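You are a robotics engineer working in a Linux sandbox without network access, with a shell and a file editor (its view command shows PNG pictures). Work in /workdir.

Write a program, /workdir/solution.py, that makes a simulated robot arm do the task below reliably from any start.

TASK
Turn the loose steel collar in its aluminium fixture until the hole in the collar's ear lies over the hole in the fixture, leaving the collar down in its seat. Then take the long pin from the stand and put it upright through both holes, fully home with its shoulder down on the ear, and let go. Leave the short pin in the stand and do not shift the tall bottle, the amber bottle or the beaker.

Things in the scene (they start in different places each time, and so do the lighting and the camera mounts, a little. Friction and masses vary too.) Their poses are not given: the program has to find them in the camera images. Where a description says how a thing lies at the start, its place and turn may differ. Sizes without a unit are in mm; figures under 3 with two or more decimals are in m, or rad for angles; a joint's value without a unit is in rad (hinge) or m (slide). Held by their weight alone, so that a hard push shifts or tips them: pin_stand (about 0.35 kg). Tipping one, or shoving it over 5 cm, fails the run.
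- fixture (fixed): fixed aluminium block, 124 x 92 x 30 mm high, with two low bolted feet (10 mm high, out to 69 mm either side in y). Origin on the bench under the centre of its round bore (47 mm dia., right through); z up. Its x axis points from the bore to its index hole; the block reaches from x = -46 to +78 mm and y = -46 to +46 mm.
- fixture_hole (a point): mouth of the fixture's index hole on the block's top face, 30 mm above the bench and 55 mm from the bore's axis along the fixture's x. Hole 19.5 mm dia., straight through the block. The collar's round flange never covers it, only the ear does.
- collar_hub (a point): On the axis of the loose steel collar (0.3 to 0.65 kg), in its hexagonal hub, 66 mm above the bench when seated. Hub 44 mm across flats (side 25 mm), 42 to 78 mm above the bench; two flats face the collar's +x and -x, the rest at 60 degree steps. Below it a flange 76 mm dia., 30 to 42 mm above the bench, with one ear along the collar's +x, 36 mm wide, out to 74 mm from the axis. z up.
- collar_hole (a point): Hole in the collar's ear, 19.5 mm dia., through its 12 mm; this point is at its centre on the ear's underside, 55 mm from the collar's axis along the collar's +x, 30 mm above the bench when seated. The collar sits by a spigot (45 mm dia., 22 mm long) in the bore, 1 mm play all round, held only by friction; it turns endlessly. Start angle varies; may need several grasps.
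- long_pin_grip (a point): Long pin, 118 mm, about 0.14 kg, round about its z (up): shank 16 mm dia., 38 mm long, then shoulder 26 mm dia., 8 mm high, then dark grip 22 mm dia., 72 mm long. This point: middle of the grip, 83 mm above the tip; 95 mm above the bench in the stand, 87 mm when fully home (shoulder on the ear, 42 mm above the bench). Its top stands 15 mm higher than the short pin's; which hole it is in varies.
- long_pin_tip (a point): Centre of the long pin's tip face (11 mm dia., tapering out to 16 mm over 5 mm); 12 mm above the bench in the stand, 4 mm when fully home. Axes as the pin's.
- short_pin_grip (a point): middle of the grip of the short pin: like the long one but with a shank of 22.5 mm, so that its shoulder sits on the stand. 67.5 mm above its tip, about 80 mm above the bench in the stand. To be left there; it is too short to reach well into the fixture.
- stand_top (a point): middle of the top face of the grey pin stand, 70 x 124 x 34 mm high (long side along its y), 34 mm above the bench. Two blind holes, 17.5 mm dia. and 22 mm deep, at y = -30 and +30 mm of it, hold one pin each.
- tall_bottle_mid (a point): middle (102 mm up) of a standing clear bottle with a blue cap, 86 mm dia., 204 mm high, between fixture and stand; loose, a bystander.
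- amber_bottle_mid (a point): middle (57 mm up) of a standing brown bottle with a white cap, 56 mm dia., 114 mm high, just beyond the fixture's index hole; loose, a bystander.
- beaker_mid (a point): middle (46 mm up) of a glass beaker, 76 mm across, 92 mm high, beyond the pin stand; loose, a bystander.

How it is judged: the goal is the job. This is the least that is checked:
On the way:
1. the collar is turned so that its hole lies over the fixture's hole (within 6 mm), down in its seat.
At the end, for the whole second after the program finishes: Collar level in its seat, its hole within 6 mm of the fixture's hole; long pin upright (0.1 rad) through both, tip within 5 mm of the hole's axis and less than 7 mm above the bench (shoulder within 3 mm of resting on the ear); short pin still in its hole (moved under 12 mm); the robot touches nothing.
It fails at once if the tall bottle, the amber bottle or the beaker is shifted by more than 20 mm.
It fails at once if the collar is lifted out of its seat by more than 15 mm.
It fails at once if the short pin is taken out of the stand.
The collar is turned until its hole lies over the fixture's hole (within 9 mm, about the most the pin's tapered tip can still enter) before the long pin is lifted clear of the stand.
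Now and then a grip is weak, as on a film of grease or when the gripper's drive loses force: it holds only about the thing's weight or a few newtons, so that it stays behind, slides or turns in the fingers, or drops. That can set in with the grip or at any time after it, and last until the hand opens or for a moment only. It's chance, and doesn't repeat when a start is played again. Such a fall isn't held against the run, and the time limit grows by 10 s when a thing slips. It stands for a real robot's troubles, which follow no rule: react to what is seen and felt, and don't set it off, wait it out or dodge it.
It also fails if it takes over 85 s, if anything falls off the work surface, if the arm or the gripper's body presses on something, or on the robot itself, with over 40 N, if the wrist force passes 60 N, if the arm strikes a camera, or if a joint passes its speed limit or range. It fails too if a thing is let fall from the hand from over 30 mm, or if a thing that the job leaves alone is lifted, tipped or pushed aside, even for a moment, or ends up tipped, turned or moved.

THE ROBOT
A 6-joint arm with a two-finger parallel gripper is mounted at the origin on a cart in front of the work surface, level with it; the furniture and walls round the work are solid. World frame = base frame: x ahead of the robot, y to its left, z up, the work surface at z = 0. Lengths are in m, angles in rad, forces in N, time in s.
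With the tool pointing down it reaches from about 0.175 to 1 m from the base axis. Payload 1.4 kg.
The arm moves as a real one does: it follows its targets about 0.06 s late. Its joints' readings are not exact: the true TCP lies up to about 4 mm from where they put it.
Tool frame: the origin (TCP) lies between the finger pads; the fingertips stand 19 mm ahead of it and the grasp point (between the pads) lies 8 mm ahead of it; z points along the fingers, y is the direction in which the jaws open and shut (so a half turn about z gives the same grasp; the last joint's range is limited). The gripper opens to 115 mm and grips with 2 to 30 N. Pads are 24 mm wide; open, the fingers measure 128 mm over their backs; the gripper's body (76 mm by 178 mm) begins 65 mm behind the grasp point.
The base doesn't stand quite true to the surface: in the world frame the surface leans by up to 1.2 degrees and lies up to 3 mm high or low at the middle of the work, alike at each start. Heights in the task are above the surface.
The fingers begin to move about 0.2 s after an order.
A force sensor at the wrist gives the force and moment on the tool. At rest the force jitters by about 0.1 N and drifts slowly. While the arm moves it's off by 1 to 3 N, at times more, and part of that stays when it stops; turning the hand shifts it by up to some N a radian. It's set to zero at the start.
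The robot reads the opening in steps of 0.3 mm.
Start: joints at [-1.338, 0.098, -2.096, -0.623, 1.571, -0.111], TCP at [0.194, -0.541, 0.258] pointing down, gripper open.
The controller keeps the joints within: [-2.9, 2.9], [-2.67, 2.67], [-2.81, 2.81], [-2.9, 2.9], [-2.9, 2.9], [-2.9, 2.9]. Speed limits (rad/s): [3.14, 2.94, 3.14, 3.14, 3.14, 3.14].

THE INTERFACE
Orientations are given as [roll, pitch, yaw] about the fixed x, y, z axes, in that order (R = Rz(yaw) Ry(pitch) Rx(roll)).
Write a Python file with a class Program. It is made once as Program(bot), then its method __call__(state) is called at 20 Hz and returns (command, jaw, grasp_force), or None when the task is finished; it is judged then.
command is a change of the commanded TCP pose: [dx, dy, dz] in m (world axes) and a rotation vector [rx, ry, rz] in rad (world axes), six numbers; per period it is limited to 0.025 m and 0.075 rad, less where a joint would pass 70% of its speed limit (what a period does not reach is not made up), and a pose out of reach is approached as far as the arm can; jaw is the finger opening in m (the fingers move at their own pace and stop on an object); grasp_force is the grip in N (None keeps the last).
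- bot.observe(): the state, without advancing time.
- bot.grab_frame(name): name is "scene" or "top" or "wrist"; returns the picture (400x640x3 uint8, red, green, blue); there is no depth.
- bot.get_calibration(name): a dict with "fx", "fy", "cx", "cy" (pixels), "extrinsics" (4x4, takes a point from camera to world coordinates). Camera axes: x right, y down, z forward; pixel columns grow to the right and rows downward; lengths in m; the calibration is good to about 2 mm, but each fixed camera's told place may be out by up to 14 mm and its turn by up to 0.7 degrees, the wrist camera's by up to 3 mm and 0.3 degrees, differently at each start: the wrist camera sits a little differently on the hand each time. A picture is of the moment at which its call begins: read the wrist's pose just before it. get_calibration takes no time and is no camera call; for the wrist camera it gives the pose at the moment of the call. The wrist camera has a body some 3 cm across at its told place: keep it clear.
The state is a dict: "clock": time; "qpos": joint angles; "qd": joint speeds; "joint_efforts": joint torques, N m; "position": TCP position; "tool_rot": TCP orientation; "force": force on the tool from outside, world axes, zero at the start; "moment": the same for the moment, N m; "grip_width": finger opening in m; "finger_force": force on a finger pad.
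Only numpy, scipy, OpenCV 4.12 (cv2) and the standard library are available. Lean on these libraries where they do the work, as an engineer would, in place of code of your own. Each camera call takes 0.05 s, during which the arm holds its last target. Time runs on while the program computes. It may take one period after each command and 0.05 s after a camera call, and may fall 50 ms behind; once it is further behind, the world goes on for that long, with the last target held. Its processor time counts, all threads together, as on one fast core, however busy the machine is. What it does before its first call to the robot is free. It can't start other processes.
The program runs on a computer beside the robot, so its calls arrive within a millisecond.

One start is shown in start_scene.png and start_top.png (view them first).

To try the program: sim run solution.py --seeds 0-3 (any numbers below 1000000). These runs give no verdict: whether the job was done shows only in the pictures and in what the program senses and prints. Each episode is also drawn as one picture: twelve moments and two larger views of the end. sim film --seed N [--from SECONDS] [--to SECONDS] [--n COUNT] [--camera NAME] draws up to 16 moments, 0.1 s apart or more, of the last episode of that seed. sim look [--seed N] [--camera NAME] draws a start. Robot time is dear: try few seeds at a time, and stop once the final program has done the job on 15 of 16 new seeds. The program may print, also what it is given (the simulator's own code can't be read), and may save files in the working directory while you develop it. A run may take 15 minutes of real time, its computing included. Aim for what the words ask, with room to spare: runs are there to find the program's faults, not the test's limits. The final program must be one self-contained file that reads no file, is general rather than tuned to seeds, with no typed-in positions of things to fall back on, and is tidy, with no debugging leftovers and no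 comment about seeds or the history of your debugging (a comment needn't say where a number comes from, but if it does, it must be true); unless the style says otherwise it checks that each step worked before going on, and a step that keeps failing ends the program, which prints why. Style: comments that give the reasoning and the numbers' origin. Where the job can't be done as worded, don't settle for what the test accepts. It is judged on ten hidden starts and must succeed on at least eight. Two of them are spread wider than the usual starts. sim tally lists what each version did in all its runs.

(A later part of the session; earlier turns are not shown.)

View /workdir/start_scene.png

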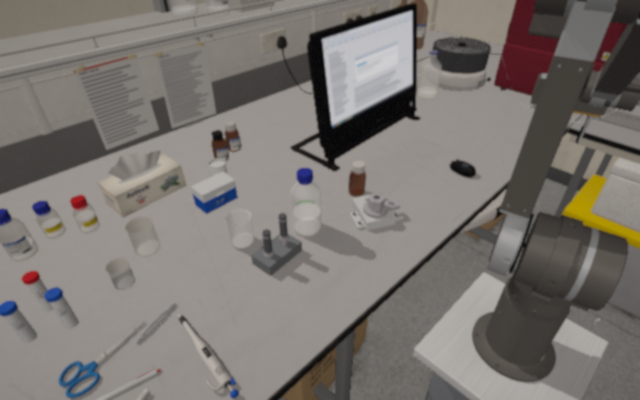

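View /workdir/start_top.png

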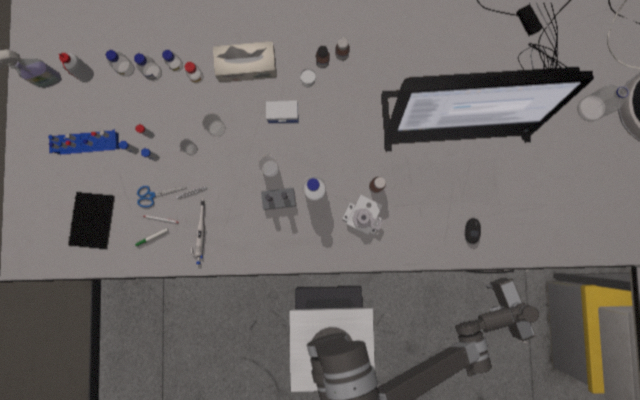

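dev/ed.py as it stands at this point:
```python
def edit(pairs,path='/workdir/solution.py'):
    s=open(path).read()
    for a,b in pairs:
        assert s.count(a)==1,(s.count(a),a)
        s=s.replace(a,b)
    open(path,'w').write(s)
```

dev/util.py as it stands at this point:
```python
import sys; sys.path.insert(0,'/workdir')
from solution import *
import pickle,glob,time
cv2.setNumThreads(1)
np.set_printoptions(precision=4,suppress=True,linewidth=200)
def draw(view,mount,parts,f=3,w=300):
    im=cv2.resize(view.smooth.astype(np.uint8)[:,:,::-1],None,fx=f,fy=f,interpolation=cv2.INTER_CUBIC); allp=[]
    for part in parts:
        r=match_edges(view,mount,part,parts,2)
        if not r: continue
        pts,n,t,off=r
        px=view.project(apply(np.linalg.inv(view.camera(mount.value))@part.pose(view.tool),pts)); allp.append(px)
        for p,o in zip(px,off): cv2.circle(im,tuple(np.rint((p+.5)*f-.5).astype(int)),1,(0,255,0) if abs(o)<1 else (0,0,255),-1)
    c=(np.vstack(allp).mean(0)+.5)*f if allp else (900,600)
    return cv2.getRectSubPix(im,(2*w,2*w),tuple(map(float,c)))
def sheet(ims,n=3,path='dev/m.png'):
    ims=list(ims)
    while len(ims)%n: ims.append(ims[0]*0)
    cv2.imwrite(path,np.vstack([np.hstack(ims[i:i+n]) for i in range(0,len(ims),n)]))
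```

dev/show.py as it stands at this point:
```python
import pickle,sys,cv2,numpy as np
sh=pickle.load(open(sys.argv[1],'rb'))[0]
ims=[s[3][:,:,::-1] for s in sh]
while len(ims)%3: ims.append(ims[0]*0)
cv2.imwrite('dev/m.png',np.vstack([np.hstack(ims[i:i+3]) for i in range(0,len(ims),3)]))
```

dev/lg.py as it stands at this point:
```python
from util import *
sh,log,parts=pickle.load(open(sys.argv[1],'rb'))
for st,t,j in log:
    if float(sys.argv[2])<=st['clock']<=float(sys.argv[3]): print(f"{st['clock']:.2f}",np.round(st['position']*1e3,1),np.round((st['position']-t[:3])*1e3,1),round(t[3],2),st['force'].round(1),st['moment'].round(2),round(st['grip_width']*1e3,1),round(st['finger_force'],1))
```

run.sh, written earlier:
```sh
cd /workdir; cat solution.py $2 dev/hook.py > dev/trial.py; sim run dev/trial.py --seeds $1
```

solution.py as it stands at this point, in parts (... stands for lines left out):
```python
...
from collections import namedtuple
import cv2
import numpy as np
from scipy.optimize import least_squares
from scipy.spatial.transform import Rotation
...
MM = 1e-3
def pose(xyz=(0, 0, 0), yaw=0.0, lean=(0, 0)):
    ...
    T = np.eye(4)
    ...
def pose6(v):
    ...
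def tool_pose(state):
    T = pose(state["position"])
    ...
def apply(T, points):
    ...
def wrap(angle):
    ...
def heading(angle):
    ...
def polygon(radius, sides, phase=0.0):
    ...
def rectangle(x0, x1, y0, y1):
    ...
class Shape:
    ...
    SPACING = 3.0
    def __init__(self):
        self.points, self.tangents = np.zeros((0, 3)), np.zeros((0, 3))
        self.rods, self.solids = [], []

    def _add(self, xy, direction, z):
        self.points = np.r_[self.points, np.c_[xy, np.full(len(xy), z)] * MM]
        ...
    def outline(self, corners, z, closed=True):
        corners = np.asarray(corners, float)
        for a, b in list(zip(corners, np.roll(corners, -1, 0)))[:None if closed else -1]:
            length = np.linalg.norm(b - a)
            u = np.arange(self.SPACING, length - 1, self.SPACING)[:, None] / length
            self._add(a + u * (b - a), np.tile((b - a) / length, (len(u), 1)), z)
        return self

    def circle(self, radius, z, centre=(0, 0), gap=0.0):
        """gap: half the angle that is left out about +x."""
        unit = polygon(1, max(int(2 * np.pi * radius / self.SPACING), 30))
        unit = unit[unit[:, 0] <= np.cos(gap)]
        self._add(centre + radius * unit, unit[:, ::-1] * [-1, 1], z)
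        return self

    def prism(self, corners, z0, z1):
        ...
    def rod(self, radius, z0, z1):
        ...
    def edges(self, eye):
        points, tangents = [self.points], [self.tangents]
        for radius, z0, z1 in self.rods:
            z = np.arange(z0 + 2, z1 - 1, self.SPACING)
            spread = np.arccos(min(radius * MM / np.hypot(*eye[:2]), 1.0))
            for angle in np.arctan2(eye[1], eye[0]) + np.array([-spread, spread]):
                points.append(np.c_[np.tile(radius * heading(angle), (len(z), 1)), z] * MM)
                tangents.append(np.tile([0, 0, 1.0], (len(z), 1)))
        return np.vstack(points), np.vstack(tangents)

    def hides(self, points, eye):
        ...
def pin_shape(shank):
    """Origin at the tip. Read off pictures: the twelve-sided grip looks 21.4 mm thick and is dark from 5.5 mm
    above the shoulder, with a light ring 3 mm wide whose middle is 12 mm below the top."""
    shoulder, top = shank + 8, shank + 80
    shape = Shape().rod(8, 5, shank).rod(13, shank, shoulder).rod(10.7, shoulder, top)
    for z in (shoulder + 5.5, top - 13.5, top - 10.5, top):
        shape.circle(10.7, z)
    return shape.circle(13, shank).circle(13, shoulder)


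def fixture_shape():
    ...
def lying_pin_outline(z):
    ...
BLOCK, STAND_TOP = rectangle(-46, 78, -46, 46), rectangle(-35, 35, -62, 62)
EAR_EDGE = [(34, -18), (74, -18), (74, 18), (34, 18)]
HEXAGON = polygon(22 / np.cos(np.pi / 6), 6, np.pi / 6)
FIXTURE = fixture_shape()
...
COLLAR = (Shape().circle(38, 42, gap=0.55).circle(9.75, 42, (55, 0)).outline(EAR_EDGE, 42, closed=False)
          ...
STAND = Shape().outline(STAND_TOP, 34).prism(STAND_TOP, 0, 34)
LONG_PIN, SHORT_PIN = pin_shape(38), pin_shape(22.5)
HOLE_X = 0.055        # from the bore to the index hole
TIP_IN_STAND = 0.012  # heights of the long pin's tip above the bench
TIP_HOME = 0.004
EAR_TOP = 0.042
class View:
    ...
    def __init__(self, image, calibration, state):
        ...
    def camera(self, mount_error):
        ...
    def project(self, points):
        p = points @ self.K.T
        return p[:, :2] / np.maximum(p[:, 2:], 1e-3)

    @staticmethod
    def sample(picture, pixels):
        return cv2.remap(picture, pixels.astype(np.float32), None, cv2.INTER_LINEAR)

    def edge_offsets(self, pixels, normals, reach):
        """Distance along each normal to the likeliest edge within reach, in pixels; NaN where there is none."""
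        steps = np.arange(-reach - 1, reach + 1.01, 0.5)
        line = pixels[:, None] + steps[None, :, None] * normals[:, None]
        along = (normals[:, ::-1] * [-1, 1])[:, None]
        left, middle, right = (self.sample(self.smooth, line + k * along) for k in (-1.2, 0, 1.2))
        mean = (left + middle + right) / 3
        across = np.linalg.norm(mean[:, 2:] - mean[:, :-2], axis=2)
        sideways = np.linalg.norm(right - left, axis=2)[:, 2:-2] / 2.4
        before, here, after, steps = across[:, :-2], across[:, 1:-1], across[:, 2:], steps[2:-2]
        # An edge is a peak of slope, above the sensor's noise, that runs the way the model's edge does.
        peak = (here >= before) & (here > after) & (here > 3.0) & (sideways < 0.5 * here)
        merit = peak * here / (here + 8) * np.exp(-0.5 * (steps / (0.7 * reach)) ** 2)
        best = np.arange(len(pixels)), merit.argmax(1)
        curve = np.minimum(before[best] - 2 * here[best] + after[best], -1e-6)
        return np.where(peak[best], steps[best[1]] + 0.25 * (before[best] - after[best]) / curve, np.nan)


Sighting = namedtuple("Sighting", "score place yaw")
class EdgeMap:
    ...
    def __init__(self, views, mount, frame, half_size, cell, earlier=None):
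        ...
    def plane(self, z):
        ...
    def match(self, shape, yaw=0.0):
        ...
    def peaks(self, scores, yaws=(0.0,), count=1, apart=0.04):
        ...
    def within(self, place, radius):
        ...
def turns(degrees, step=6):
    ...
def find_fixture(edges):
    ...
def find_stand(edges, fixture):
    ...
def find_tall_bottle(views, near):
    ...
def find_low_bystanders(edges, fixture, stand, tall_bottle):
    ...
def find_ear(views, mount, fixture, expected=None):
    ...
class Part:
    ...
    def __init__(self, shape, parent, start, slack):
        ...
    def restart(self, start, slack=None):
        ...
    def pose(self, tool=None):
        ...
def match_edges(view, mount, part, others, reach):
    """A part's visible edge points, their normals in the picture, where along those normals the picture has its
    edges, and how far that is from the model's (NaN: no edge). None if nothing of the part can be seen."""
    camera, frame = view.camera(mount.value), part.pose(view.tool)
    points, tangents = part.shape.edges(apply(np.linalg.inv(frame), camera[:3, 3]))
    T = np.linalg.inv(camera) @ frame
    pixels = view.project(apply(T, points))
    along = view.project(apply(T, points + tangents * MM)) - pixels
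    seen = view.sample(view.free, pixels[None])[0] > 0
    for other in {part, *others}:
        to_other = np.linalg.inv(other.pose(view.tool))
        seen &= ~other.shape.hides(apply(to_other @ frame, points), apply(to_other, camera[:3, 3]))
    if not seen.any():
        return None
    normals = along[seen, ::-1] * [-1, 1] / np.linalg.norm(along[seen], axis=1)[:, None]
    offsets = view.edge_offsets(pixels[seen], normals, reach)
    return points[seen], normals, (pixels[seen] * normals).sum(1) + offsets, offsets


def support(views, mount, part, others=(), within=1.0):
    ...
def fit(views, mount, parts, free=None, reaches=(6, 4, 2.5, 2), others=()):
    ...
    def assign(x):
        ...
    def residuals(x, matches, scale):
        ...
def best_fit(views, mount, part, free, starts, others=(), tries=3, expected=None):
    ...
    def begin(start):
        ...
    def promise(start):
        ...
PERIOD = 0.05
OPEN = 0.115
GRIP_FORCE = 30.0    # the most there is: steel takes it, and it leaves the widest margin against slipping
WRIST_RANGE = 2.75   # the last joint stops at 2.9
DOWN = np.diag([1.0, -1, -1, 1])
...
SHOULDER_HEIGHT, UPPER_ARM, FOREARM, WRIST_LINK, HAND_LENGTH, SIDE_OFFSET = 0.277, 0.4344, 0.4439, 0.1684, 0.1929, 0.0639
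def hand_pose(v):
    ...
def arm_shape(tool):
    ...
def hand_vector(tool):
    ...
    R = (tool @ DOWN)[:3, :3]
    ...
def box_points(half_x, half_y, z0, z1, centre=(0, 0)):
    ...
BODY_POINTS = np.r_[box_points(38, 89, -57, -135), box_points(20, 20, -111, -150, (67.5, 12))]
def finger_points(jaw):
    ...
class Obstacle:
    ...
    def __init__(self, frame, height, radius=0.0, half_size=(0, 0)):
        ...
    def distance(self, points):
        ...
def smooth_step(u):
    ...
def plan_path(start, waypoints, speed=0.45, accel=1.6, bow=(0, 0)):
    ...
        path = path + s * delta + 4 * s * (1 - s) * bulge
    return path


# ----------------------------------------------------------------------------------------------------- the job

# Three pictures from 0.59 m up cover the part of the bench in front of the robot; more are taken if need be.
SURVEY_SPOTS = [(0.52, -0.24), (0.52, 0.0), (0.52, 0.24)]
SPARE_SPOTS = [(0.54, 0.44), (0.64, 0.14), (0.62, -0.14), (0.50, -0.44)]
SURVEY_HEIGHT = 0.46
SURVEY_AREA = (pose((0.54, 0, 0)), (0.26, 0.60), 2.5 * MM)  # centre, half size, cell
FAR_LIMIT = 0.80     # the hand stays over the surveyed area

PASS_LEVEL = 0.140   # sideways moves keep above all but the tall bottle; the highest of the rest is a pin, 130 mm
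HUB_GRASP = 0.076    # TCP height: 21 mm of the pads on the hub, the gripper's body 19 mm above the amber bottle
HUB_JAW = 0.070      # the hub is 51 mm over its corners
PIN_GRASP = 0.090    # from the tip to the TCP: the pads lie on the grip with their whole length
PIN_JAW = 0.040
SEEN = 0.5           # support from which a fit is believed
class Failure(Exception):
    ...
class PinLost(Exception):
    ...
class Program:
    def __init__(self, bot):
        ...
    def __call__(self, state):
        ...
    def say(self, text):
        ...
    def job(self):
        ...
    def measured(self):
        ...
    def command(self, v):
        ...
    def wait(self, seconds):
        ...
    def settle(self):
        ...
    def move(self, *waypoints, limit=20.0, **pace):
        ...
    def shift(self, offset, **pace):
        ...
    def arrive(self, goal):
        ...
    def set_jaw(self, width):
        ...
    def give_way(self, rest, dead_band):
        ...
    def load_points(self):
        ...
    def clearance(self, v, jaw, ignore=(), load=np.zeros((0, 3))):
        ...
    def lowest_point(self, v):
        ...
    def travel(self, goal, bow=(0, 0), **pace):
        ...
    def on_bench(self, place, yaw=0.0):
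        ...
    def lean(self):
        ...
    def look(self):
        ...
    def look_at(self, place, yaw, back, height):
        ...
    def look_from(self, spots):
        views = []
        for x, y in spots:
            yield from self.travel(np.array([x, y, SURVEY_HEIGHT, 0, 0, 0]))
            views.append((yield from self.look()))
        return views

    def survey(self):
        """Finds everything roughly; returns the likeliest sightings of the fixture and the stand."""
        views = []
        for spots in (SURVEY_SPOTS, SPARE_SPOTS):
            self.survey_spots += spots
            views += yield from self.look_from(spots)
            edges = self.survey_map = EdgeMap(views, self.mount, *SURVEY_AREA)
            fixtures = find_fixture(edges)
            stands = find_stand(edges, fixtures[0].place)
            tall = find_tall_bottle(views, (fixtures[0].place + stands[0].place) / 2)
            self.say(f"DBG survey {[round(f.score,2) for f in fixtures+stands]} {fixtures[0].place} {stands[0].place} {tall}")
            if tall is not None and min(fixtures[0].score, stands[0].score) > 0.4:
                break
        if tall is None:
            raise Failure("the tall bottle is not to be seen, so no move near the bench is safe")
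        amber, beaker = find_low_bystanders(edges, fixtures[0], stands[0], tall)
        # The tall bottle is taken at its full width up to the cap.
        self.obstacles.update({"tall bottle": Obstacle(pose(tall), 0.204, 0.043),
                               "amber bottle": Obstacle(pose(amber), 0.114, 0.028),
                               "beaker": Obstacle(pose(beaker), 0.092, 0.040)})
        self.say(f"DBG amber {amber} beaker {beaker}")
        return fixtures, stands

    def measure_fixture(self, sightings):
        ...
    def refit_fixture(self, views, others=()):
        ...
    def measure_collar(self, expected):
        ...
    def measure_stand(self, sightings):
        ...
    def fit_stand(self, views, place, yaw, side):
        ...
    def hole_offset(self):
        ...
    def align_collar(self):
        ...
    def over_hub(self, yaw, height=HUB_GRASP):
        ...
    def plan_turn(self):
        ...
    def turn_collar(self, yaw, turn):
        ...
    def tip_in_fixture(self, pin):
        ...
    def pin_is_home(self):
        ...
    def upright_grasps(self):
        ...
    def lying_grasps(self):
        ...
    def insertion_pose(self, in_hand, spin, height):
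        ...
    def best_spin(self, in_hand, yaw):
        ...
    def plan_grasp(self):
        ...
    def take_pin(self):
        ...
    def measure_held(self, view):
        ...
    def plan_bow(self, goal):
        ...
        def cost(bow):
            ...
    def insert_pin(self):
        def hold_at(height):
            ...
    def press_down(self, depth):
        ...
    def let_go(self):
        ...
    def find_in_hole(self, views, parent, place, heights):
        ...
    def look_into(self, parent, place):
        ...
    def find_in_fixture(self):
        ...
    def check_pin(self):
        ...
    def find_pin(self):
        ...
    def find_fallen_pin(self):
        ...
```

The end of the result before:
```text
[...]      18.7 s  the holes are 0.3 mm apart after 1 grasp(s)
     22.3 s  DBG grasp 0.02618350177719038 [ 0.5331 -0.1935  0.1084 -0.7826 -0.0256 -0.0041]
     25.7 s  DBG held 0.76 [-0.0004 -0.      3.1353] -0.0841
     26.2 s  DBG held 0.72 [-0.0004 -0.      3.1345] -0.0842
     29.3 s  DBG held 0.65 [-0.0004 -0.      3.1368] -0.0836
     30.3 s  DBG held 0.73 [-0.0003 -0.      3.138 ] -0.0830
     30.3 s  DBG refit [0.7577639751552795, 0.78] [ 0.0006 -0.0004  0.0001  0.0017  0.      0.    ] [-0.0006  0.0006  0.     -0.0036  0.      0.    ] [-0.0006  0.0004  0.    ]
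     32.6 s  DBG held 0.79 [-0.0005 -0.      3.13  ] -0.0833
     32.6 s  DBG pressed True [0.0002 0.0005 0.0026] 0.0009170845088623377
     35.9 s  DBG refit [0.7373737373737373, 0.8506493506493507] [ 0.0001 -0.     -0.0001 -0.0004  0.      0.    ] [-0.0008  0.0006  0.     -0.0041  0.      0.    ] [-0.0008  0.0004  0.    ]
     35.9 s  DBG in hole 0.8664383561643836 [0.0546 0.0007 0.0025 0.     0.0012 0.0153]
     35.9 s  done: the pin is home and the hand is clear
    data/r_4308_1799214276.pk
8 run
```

```bash
cd /workdir/dev; python3 - <<'E'
from ed import edit
s=open('/workdir/solution.py').read()
def between(a,b): return s[s.index(a):s.index(b,s.index(a))]
edit([
('''        self.rods, self.solids = [], []

    def _add(self, xy, direction, z):
''','''        self.lighter = np.zeros(0)  # +1 or -1: the surface is known to be lighter above or below the edge
        self.rods, self.solids = [], []

    def _add(self, xy, direction, z, lighter=0):
        self.lighter = np.r_[self.lighter, np.full(len(xy), lighter)]
'''),
("def circle(self, radius, z, centre=(0, 0), gap=0.0):","def circle(self, radius, z, centre=(0, 0), gap=0.0, lighter=0):"),
("unit[:, ::-1] * [-1, 1], z)","unit[:, ::-1] * [-1, 1], z, lighter)"),
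("        return np.vstack(points), np.vstack(tangents)\n","        points = np.vstack(points)\n        return points, np.vstack(tangents), np.pad(self.lighter, (0, len(points) - len(self.lighter)))\n"),
('''    for z in (shoulder + 5.5, top - 13.5, top - 10.5, top):
        shape.circle(10.7, z)
''','''    for z, lighter in ((shoulder + 5.5, -1), (top - 13.5, 1), (top - 10.5, -1), (top, 0)):
        shape.circle(10.7, z, lighter=lighter)
'''),
('''    def edge_offsets(self, pixels, normals, reach):
        """Distance along each normal to the likeliest edge within reach, in pixels; NaN where there is none."""
''','''    def edge_offsets(self, pixels, normals, signs, reach):
        """Distance along each normal to the likeliest edge within reach, in pixels; NaN where there is none.
        A sign other than 0 says whether the picture has to get lighter or darker along the normal."""
'''),
('''        across = np.linalg.norm(mean[:, 2:] - mean[:, :-2], axis=2)
''','''        slope = mean[:, 2:] - mean[:, :-2]
        across = np.linalg.norm(slope, axis=2) * (slope.sum(2) * signs[:, None] >= 0)
'''),
("    points, tangents = part.shape.edges(","    points, tangents, lighter = part.shape.edges("),
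("    offsets = view.edge_offsets(pixels[seen], normals, reach)\n","""    upward = view.project(apply(T, points[seen] + [0, 0, MM])) - pixels[seen]
    offsets = view.edge_offsets(pixels[seen], normals, lighter[seen] * (upward * normals).sum(1), reach)
"""),
(between("SURVEY_SPOTS = ","SURVEY_HEIGHT"),'''SURVEY_ROUNDS = ([(0.52, -0.24), (0.52, 0.0), (0.52, 0.24)], [(0.64, 0.14), (0.63, -0.12)], [(0.50, -0.42), (0.54, 0.44)])
'''),
("for spots in (SURVEY_SPOTS, SPARE_SPOTS):","for spots in SURVEY_ROUNDS:"),
("(0.26, 0.60), 2.5","(0.28, 0.60), 2.5"),
("FAR_LIMIT = 0.80","FAR_LIMIT = 0.82"),
])
E
cat > t8.py <<'E'
from util import *
ims=[]
for f in sorted(glob.glob('/workdir/data/r_*17992142*')):
    s_,log,parts=pickle.load(open(f,'rb'));mount=Part(Shape(),None,parts['mount'],np.zeros(6))
    o=[]
    for n,st,c,im in [s for s in s_ if s[1]['grip_width']<.025]:
      pv=Part(Shape(),'tool',[0,0,.008,0,0,np.pi],[.0003,.0001,0,0,0,0.005]);h=Part(LONG_PIN,pv,[0,0,-.082,0,0,0],[0,0,.003,0,0,0])
      v=View(im,c,st);p0,h0=pv.value.copy(),h.value.copy()
      s=best_fit([v],mount,h,[pv,h],[(p0,h0+[0,0,z,0,0,0]) for z in np.arange(-.042,.02,.003)],tries=2,expected=(p0,h0));o.append(np.r_[h.value[2]*1e3,s].round(2))
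      if len(o)==3: ims.append(draw(v,mount,[h],4,240))
    print(f[-20:],*o)
sheet(ims,4,'/workdir/dev/m.png')
E
python3 t8.py
cat > drop.py <<'E'

_Q=Program
class Program(_Q):
    _t0=None; _n=0
    def plan_bow(s,goal):
        if s._t0 is None: s._t0=s.state['clock']
        return super().plan_bow(goal)
    def __call__(s,st):
        r=super().__call__(st)
        if r is not None and s._t0 is not None and st['clock']>s._t0+DELAY and s._n<5:
            if s._n==0: print('INJECT drop at',st['clock'],st['position'])
            s._n+=1; return r[0],0.028,r[2]
        return r
E
cd ..; (echo "DELAY=1.5"; cat dev/drop.py) > dev/inj.py;  bash dev/run.sh 13 dev/inj.py | cut -c1-220
```

View /workdir/dev/m.png

```text
r_1564_1799214216.pk [-81.91   0.7 ] [-82.05   0.73] [-81.9    0.75] [-81.86   0.75] [-82.23   0.78]
r_1931_1799214216.pk [-83.64   0.78] [-83.49   0.75] [-83.53   0.75] [-83.54   0.81] [-84.01   0.84]
r_4308_1799214276.pk [-83.72   0.69] [-83.73   0.68] [-82.35   0.61] [-82.38   0.68] [-82.71   0.73]
r_4809_1799214216.pk [-81.73   0.71] [-81.93   0.62] [-81.34   0.63] [-81.72   0.62] [-82.11   0.59]
r_6158_1799214269.pk [-82.38   0.75] [-81.69   0.66] [-81.82   0.72] [-81.88   0.69] [-81.85   0.72]
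r_6828_1799214269.pk [-83.43   0.71] [-85.91   0.73] [-85.78   0.6 ] [-85.49   0.73] [-85.69   0.8 ]
r_8715_1799214216.pk [-79.71   0.66] [-79.36   0.6 ] [-79.91   0.63] [-81.21   0.56] [-81.26   0.56]
r_9936_1799214272.pk [-83.65   0.73] [-83.55   0.64] [-83.08   0.65] [-83.52   0.61] [-82.64   0.67]
seed 13: ran (61.85 s, 4.0 s of it while the program computed)
  peaks (forces smoothed over 0.04 s; joint_speed as a share of its limit): {'wrist_N': 7.53, 'joint_speed': 0.54}
  printed:
      5.3 s  DBG survey [0.66, 0.32, 0.63, 0.31, 0.31] [ 0.54 -0.15  0.  ] [0.62   0.2825 0.    ] [0.5585 0.0686 0.    ]
      5.3 s  DBG amber [ 0.675  -0.1875  0.    ] beaker [0.705 0.2   0.   ]
     12.2 s  DBG fixture [0.8408163265306122, 0.8130990415335463] [ 0.5379 -0.1478  0.005   6.0009 -0.026  -0.0109] [ 0.0004 -0.0001  0.      1.022   0.      0.    ] [ 0.0015 -0.0017  0.0002  0.0007  0.0043 -0.0072]
     12.2 s  DBG plan -1.0219697733211603 (1.1914874172285448, 0.21607853642051766, -1.0219697733211603, 0.060508694535763505)
     17.4 s  DBG turned 0.043722 29.99868929386139 [-0.0131 -0.5048  0.8051] [0. 0. 0. 0. 0. 0.]
     19.3 s  DBG refit [0.7615384615384615, 0.7990430622009569] [-0.0001  0.0003 -0.     -0.0001  0.      0.    ] [ 0.0002 -0.0005  0.      0.0067  0.      0.    ] [ 0.0002 -0.0002  0.    ]
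     19.3 s  the holes are 0.2 mm apart after 1 grasp(s)
     22.6 s  DBG stand [0.8414096916299559, 0.47368421052631576, 0.4720496894409938] [ 0.6196  0.2873 -0.0033 -0.9368 -0.0236 -0.0091] [ 0.0005  0.0297  0.012   0.     -0.0025  0.0041] [-0.0006 -0.0301  0.012   0.      0
     22.6 s  DBG stand [0.9030837004405287, 0.7422360248447205, 0.7801857585139319] [ 0.6193  0.2878 -0.0045 -0.9321 -0.0207 -0.008 ] [ 0.0002 -0.03    0.012   0.      0.0014  0.0058] [ 0.0001  0.0301  0.012   0.     -0.
     22.6 s  DBG grasp 0.02613802309959131 [ 0.5947  0.2714  0.0977 -1.9793 -0.0152 -0.0056]
     27.1 s  DBG held 0.76 [ 0.0004  0.     -3.1398] -0.0827
     27.6 s  DBG held 0.73 [ 0.0003  0.     -3.1405] -0.0827
    INJECT drop at 29.6167 [0.6301 0.1869 0.2302]
     30.2 s  the fingers have closed on nothing
     36.0 s  DBG fallen Sighting(score=0.6990926265716553, place=array([ 0.6775, -0.0025,  0.    ]), yaw=4.869468613064179)
     40.0 s  DBG fallen fit 0.7755102040816326 [0.6726 0.0036 0.0157 4.9227 0.0422 0.003 ]
     40.0 s  DBG grasp 0.025953905949890263 [ 0.6801 -0.0322  0.028   1.7823  0.4687  0.0951]
     46.9 s  DBG held 0.53 [-0.0026  0.0003 -2.0125] -0.0908
     47.5 s  DBG held 0.56 [-0.003   0.0005 -2.0334] -0.0909
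     51.3 s  DBG held 0.57 [-0.0025  0.0004 -2.0312] -0.0906
     52.3 s  DBG held 0.46 [-0.0026  0.0002 -2.0184] -0.0908
     52.3 s  DBG held 0.57 [-0.002   0.0002 -2.0672] -0.0900
     52.3 s  DBG refit [0.45161290322580644, 0.34210526315789475] [ 0.001   0.0011 -0.0016 -0.0002  0.      0.    ] [-0.0003 -0.0021  0.      0.0515  0.      0.    ] [-0.0004  0.0008  0.    ]
     55.2 s  DBG held 0.50 [-0.0011  0.0003 -2.046 ] -0.0891
     55.2 s  DBG pressed True [-0.0013  0.002   0.0023] 0.0023319696199770876
     60.0 s  DBG refit [0.7862903225806451, 0.819047619047619] [ 0.0004 -0.0001  0.      0.0003  0.      0.    ] [ 0.0006 -0.0001  0.     -0.0023  0.      0.    ] [ 0.0006 -0.0003  0.    ]
     60.0 s  DBG in hole 0.7285223367697594 [ 0.0556 -0.0004  0.0019  0.     -0.0009  0.0095]
     60.0 s  done: the pin is home and the hand is clear
    data/r_1931_1799214401.pk
seed 13 drawn, picture: /workdir/pics/film_15_13.png
1 run
```

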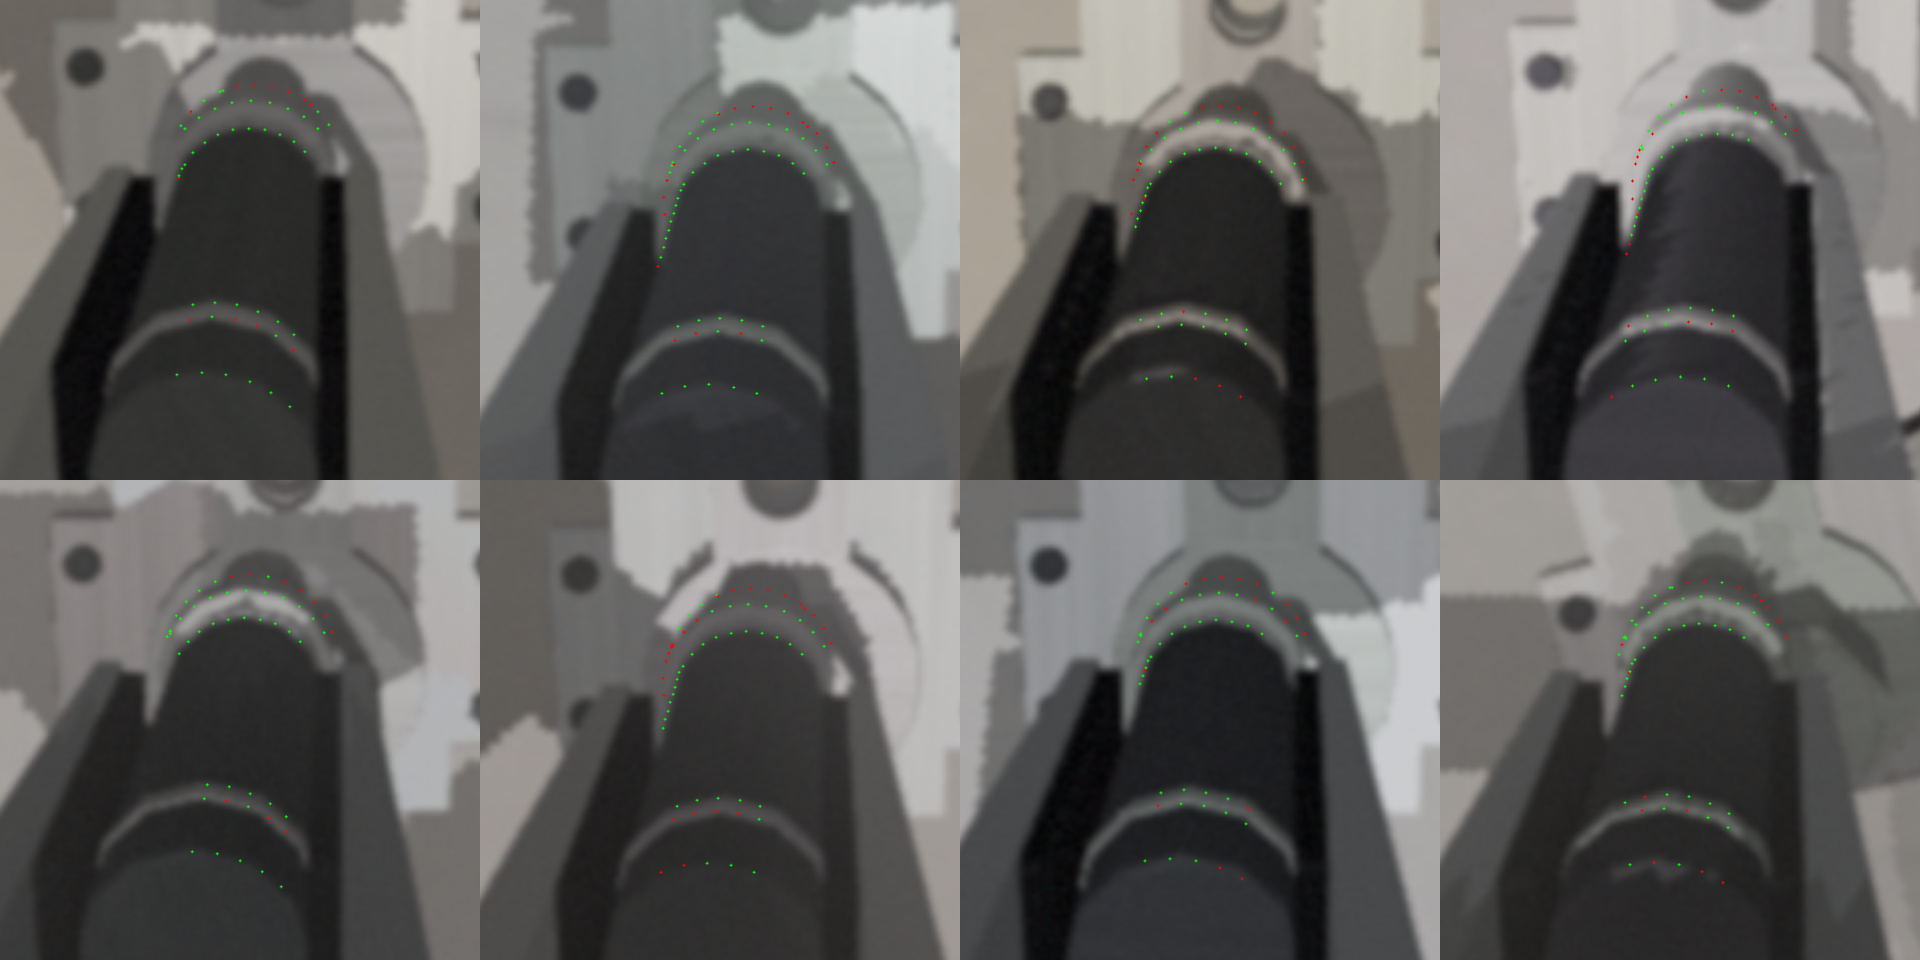

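```bash
cd /workdir; sim film --seed 13 --from 44 --to 58 --n 12 --camera scene; cat > dev/show.py <<'E'
import pickle,sys,cv2,numpy as np
sh=pickle.load(open(sys.argv[1],'rb'))[0]
a=float(sys.argv[2]) if len(sys.argv)>2 else 0; b=float(sys.argv[3]) if len(sys.argv)>3 else 999
ims=[cv2.putText(s[3][:,:,::-1].copy(),f"{s[1]['clock']:.1f}",(5,20),0,.7,(0,255,255),2) for s in sh if a<=s[1]['clock']<=b]
while len(ims)%3: ims.append(ims[0]*0)
cv2.imwrite('dev/m.png',np.vstack([np.hstack(ims[i:i+3]) for i in range(0,len(ims),3)]))
E
python3 dev/show.py data/r_1931_1799214401.pk 37; ls -t pics | head -2
```

View /workdir/dev/m.png

```text
picture: /workdir/pics/part_1_13.png
part_1_13.png
film_15_13.png
```

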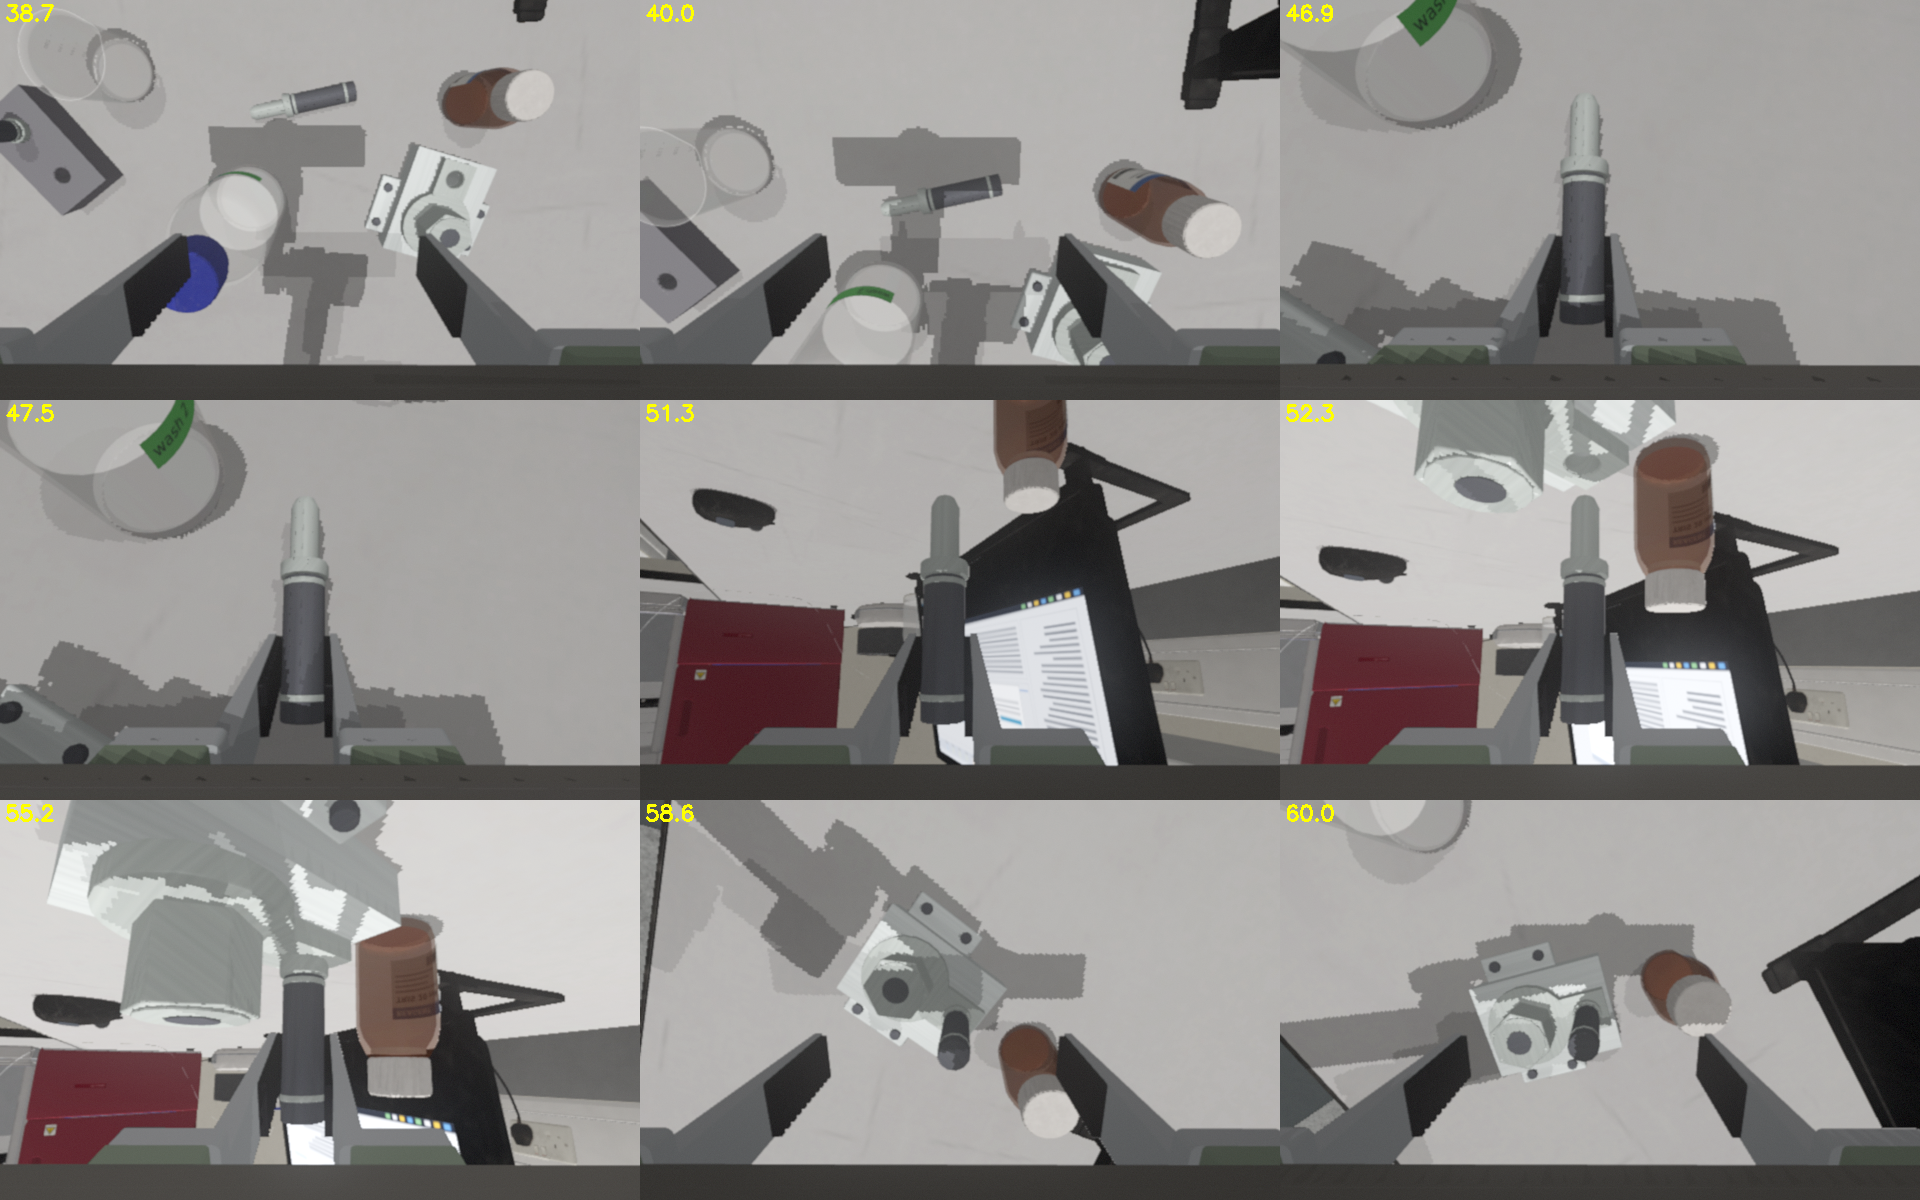

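```bash
cd /workdir; cat > dev/t9.py <<'E'
from util import *
s_,log,parts=pickle.load(open('data/r_1931_1799214401.pk','rb'));mount=Part(Shape(),None,parts['mount'],np.zeros(6))
ims=[]
for n,st,c,im in s_:
  if 47<st['clock']<56:
    v=View(im,c,st)
    pv=Part(Shape(),'tool',[-.0025,0,.008,0,0,-2.03],[.003,.001,0,0,0,0.05]);h=Part(LONG_PIN,pv,[0,0,-.091,0,0,0],[0,0,.003,0,0,0])
    print(fit([v],mount,[h],[pv,h]),pv.value,h.value); 
    if st['clock']<52: ims.append(draw(v,mount,[h],4,450))
    else:
        fx=Part(FIXTURE,None,parts['fixture'],[.002,.002,.001,.005,0,0]);co=Part(COLLAR,fx,parts['collar'],[0]*6)
        ims.append(draw(v,mount,[fx,co,h],3,450))
        print(fit([v],mount,[fx,co],[fx],others=[h]),fx.value-fx.start)
sheet(ims,2)
E
python3 dev/t9.py; python3 dev/lg.py data/r_1931_1799214401.pk 52.5 55.5 | awk 'NR%3==0'
```

View /workdir/dev/m.png

View /workdir/pics/part_1_13.png

```text
[np.float64(0.568)] [-0.0053  0.0005  0.008   0.      0.     -2.1201] [ 0.      0.     -0.0946  0.      0.      0.    ]
[np.float64(0.6)] [-0.0042  0.0006  0.008   0.      0.     -2.1136] [ 0.      0.     -0.0938  0.      0.      0.    ]
[np.float64(0.49193548387096775)] [-0.0039  0.0005  0.008   0.      0.     -2.1261] [ 0.      0.     -0.0935  0.      0.      0.    ]
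[np.float64(0.41379310344827586), np.float64(0.24503311258278146)] [-0.0005  0.0029 -0.0005  0.0024  0.      0.    ]
[np.float64(0.52)] [-0.0048  0.0004  0.008   0.      0.     -2.0858] [ 0.      0.     -0.0943  0.      0.      0.    ]
[np.float64(0.0761904761904762), np.float64(0.273972602739726)] [-0.0004  0.     -0.001  -0.0004  0.      0.    ]
52.65 [ 583.3 -148.3  151.1] [0.3 0.4 4.2] 2.08 [ 1.5  0.6 -1.5] [0.68 0.38 0.02] 21.2 30.0
52.80 [ 582.1 -149.1  146.9] [-1.  -0.4  0.1] 2.08 [ 0.3  0.4 -1.5] [ 0.66  0.39 -0.02] 21.2 30.0
52.95 [ 583.1 -149.2  147.6] [-0.7 -0.8  1.2] 2.08 [ 0.5  0.7 -1.8] [ 0.69  0.39 -0.  ] 21.2 30.0
53.10 [ 584.  -149.1  147.1] [ 1.1 -1.3  1.2] 2.08 [ 0.5  0.5 -1.9] [ 0.69  0.39 -0.01] 21.2 30.0
53.25 [ 583.1 -148.3  146.6] [ 0.1 -0.4  2. ] 2.08 [ 0.4  0.4 -2. ] [ 0.68  0.39 -0.01] 21.2 30.0
53.40 [ 582.7 -148.1  144.7] [-0.3 -0.1  4.3] 2.08 [ 0.5  0.4 -1.7] [ 0.67  0.39 -0.  ] 21.2 30.0
53.55 [ 582.8 -148.1  139.1] [-0.2  0.   2.9] 2.08 [ 0.7  0.5 -1.8] [ 0.69  0.4  -0.  ] 21.2 30.0
53.70 [ 582.9 -148.1  134.9] [-0.1  0.1  2.9] 2.08 [ 0.2  0.8 -1.3] [ 0.68  0.42 -0.03] 21.2 30.0
53.85 [ 583.  -148.1  131. ] [-0.1  0.2  3.2] 2.08 [ 0.4  0.9 -1.9] [ 0.71  0.47 -0.05] 21.2 30.0
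54.00 [ 583.2 -148.1  126.9] [-0.   0.3  3.3] 2.08 [ 0.   0.7 -1.5] [ 0.69  0.5  -0.09] 21.2 30.0
54.15 [ 583.2 -148.1  122.7] [0.  0.5 3.3] 2.08 [-0.6  1.  -1.6] [ 0.7   0.51 -0.11] 21.2 30.0
54.30 [ 583.3 -148.4  118.5] [0.  0.3 3.3] 2.08 [-0.2  1.2 -1.6] [ 0.72  0.5  -0.1 ] 21.2 30.0
54.45 [ 583.3 -148.7  114.3] [0.  0.1 3.3] 2.08 [-0.3  1.2 -1.5] [ 0.73  0.51 -0.08] 21.2 30.0
54.60 [ 583.3 -148.9  110.2] [0.  0.  3.4] 2.08 [-0.3  1.2 -1.8] [ 0.74  0.51 -0.08] 21.2 30.0
54.75 [ 583.4 -149.   106. ] [-0.  -0.   2.7] 2.08 [-0.6  1.4 -1.9] [ 0.75  0.53 -0.1 ] 21.2 30.0
54.90 [ 583.4 -149.1  102.6] [-0.  -0.   1.4] 2.08 [-0.6  1.3 -1.7] [ 0.78  0.52 -0.08] 21.2 30.0
55.05 [ 583.4 -149.3  102.2] [ 0.1 -0.2  2.2] 2.08 [-1.8  2.2  4.2] [ 0.04  0.23 -0.21] 21.2 30.0
55.20 [ 583.4 -149.3  102.1] [ 0.2 -0.4  2.3] 2.08 [-2.3  2.7  6.6] [-0.34  0.09 -0.25] 21.2 30.0
55.40 [ 583.4 -149.4  102.1] [ 0.2 -0.4  2.3] 2.08 [-2.2  2.6  6.5] [-0.31  0.1  -0.25] 21.2 30.0
```

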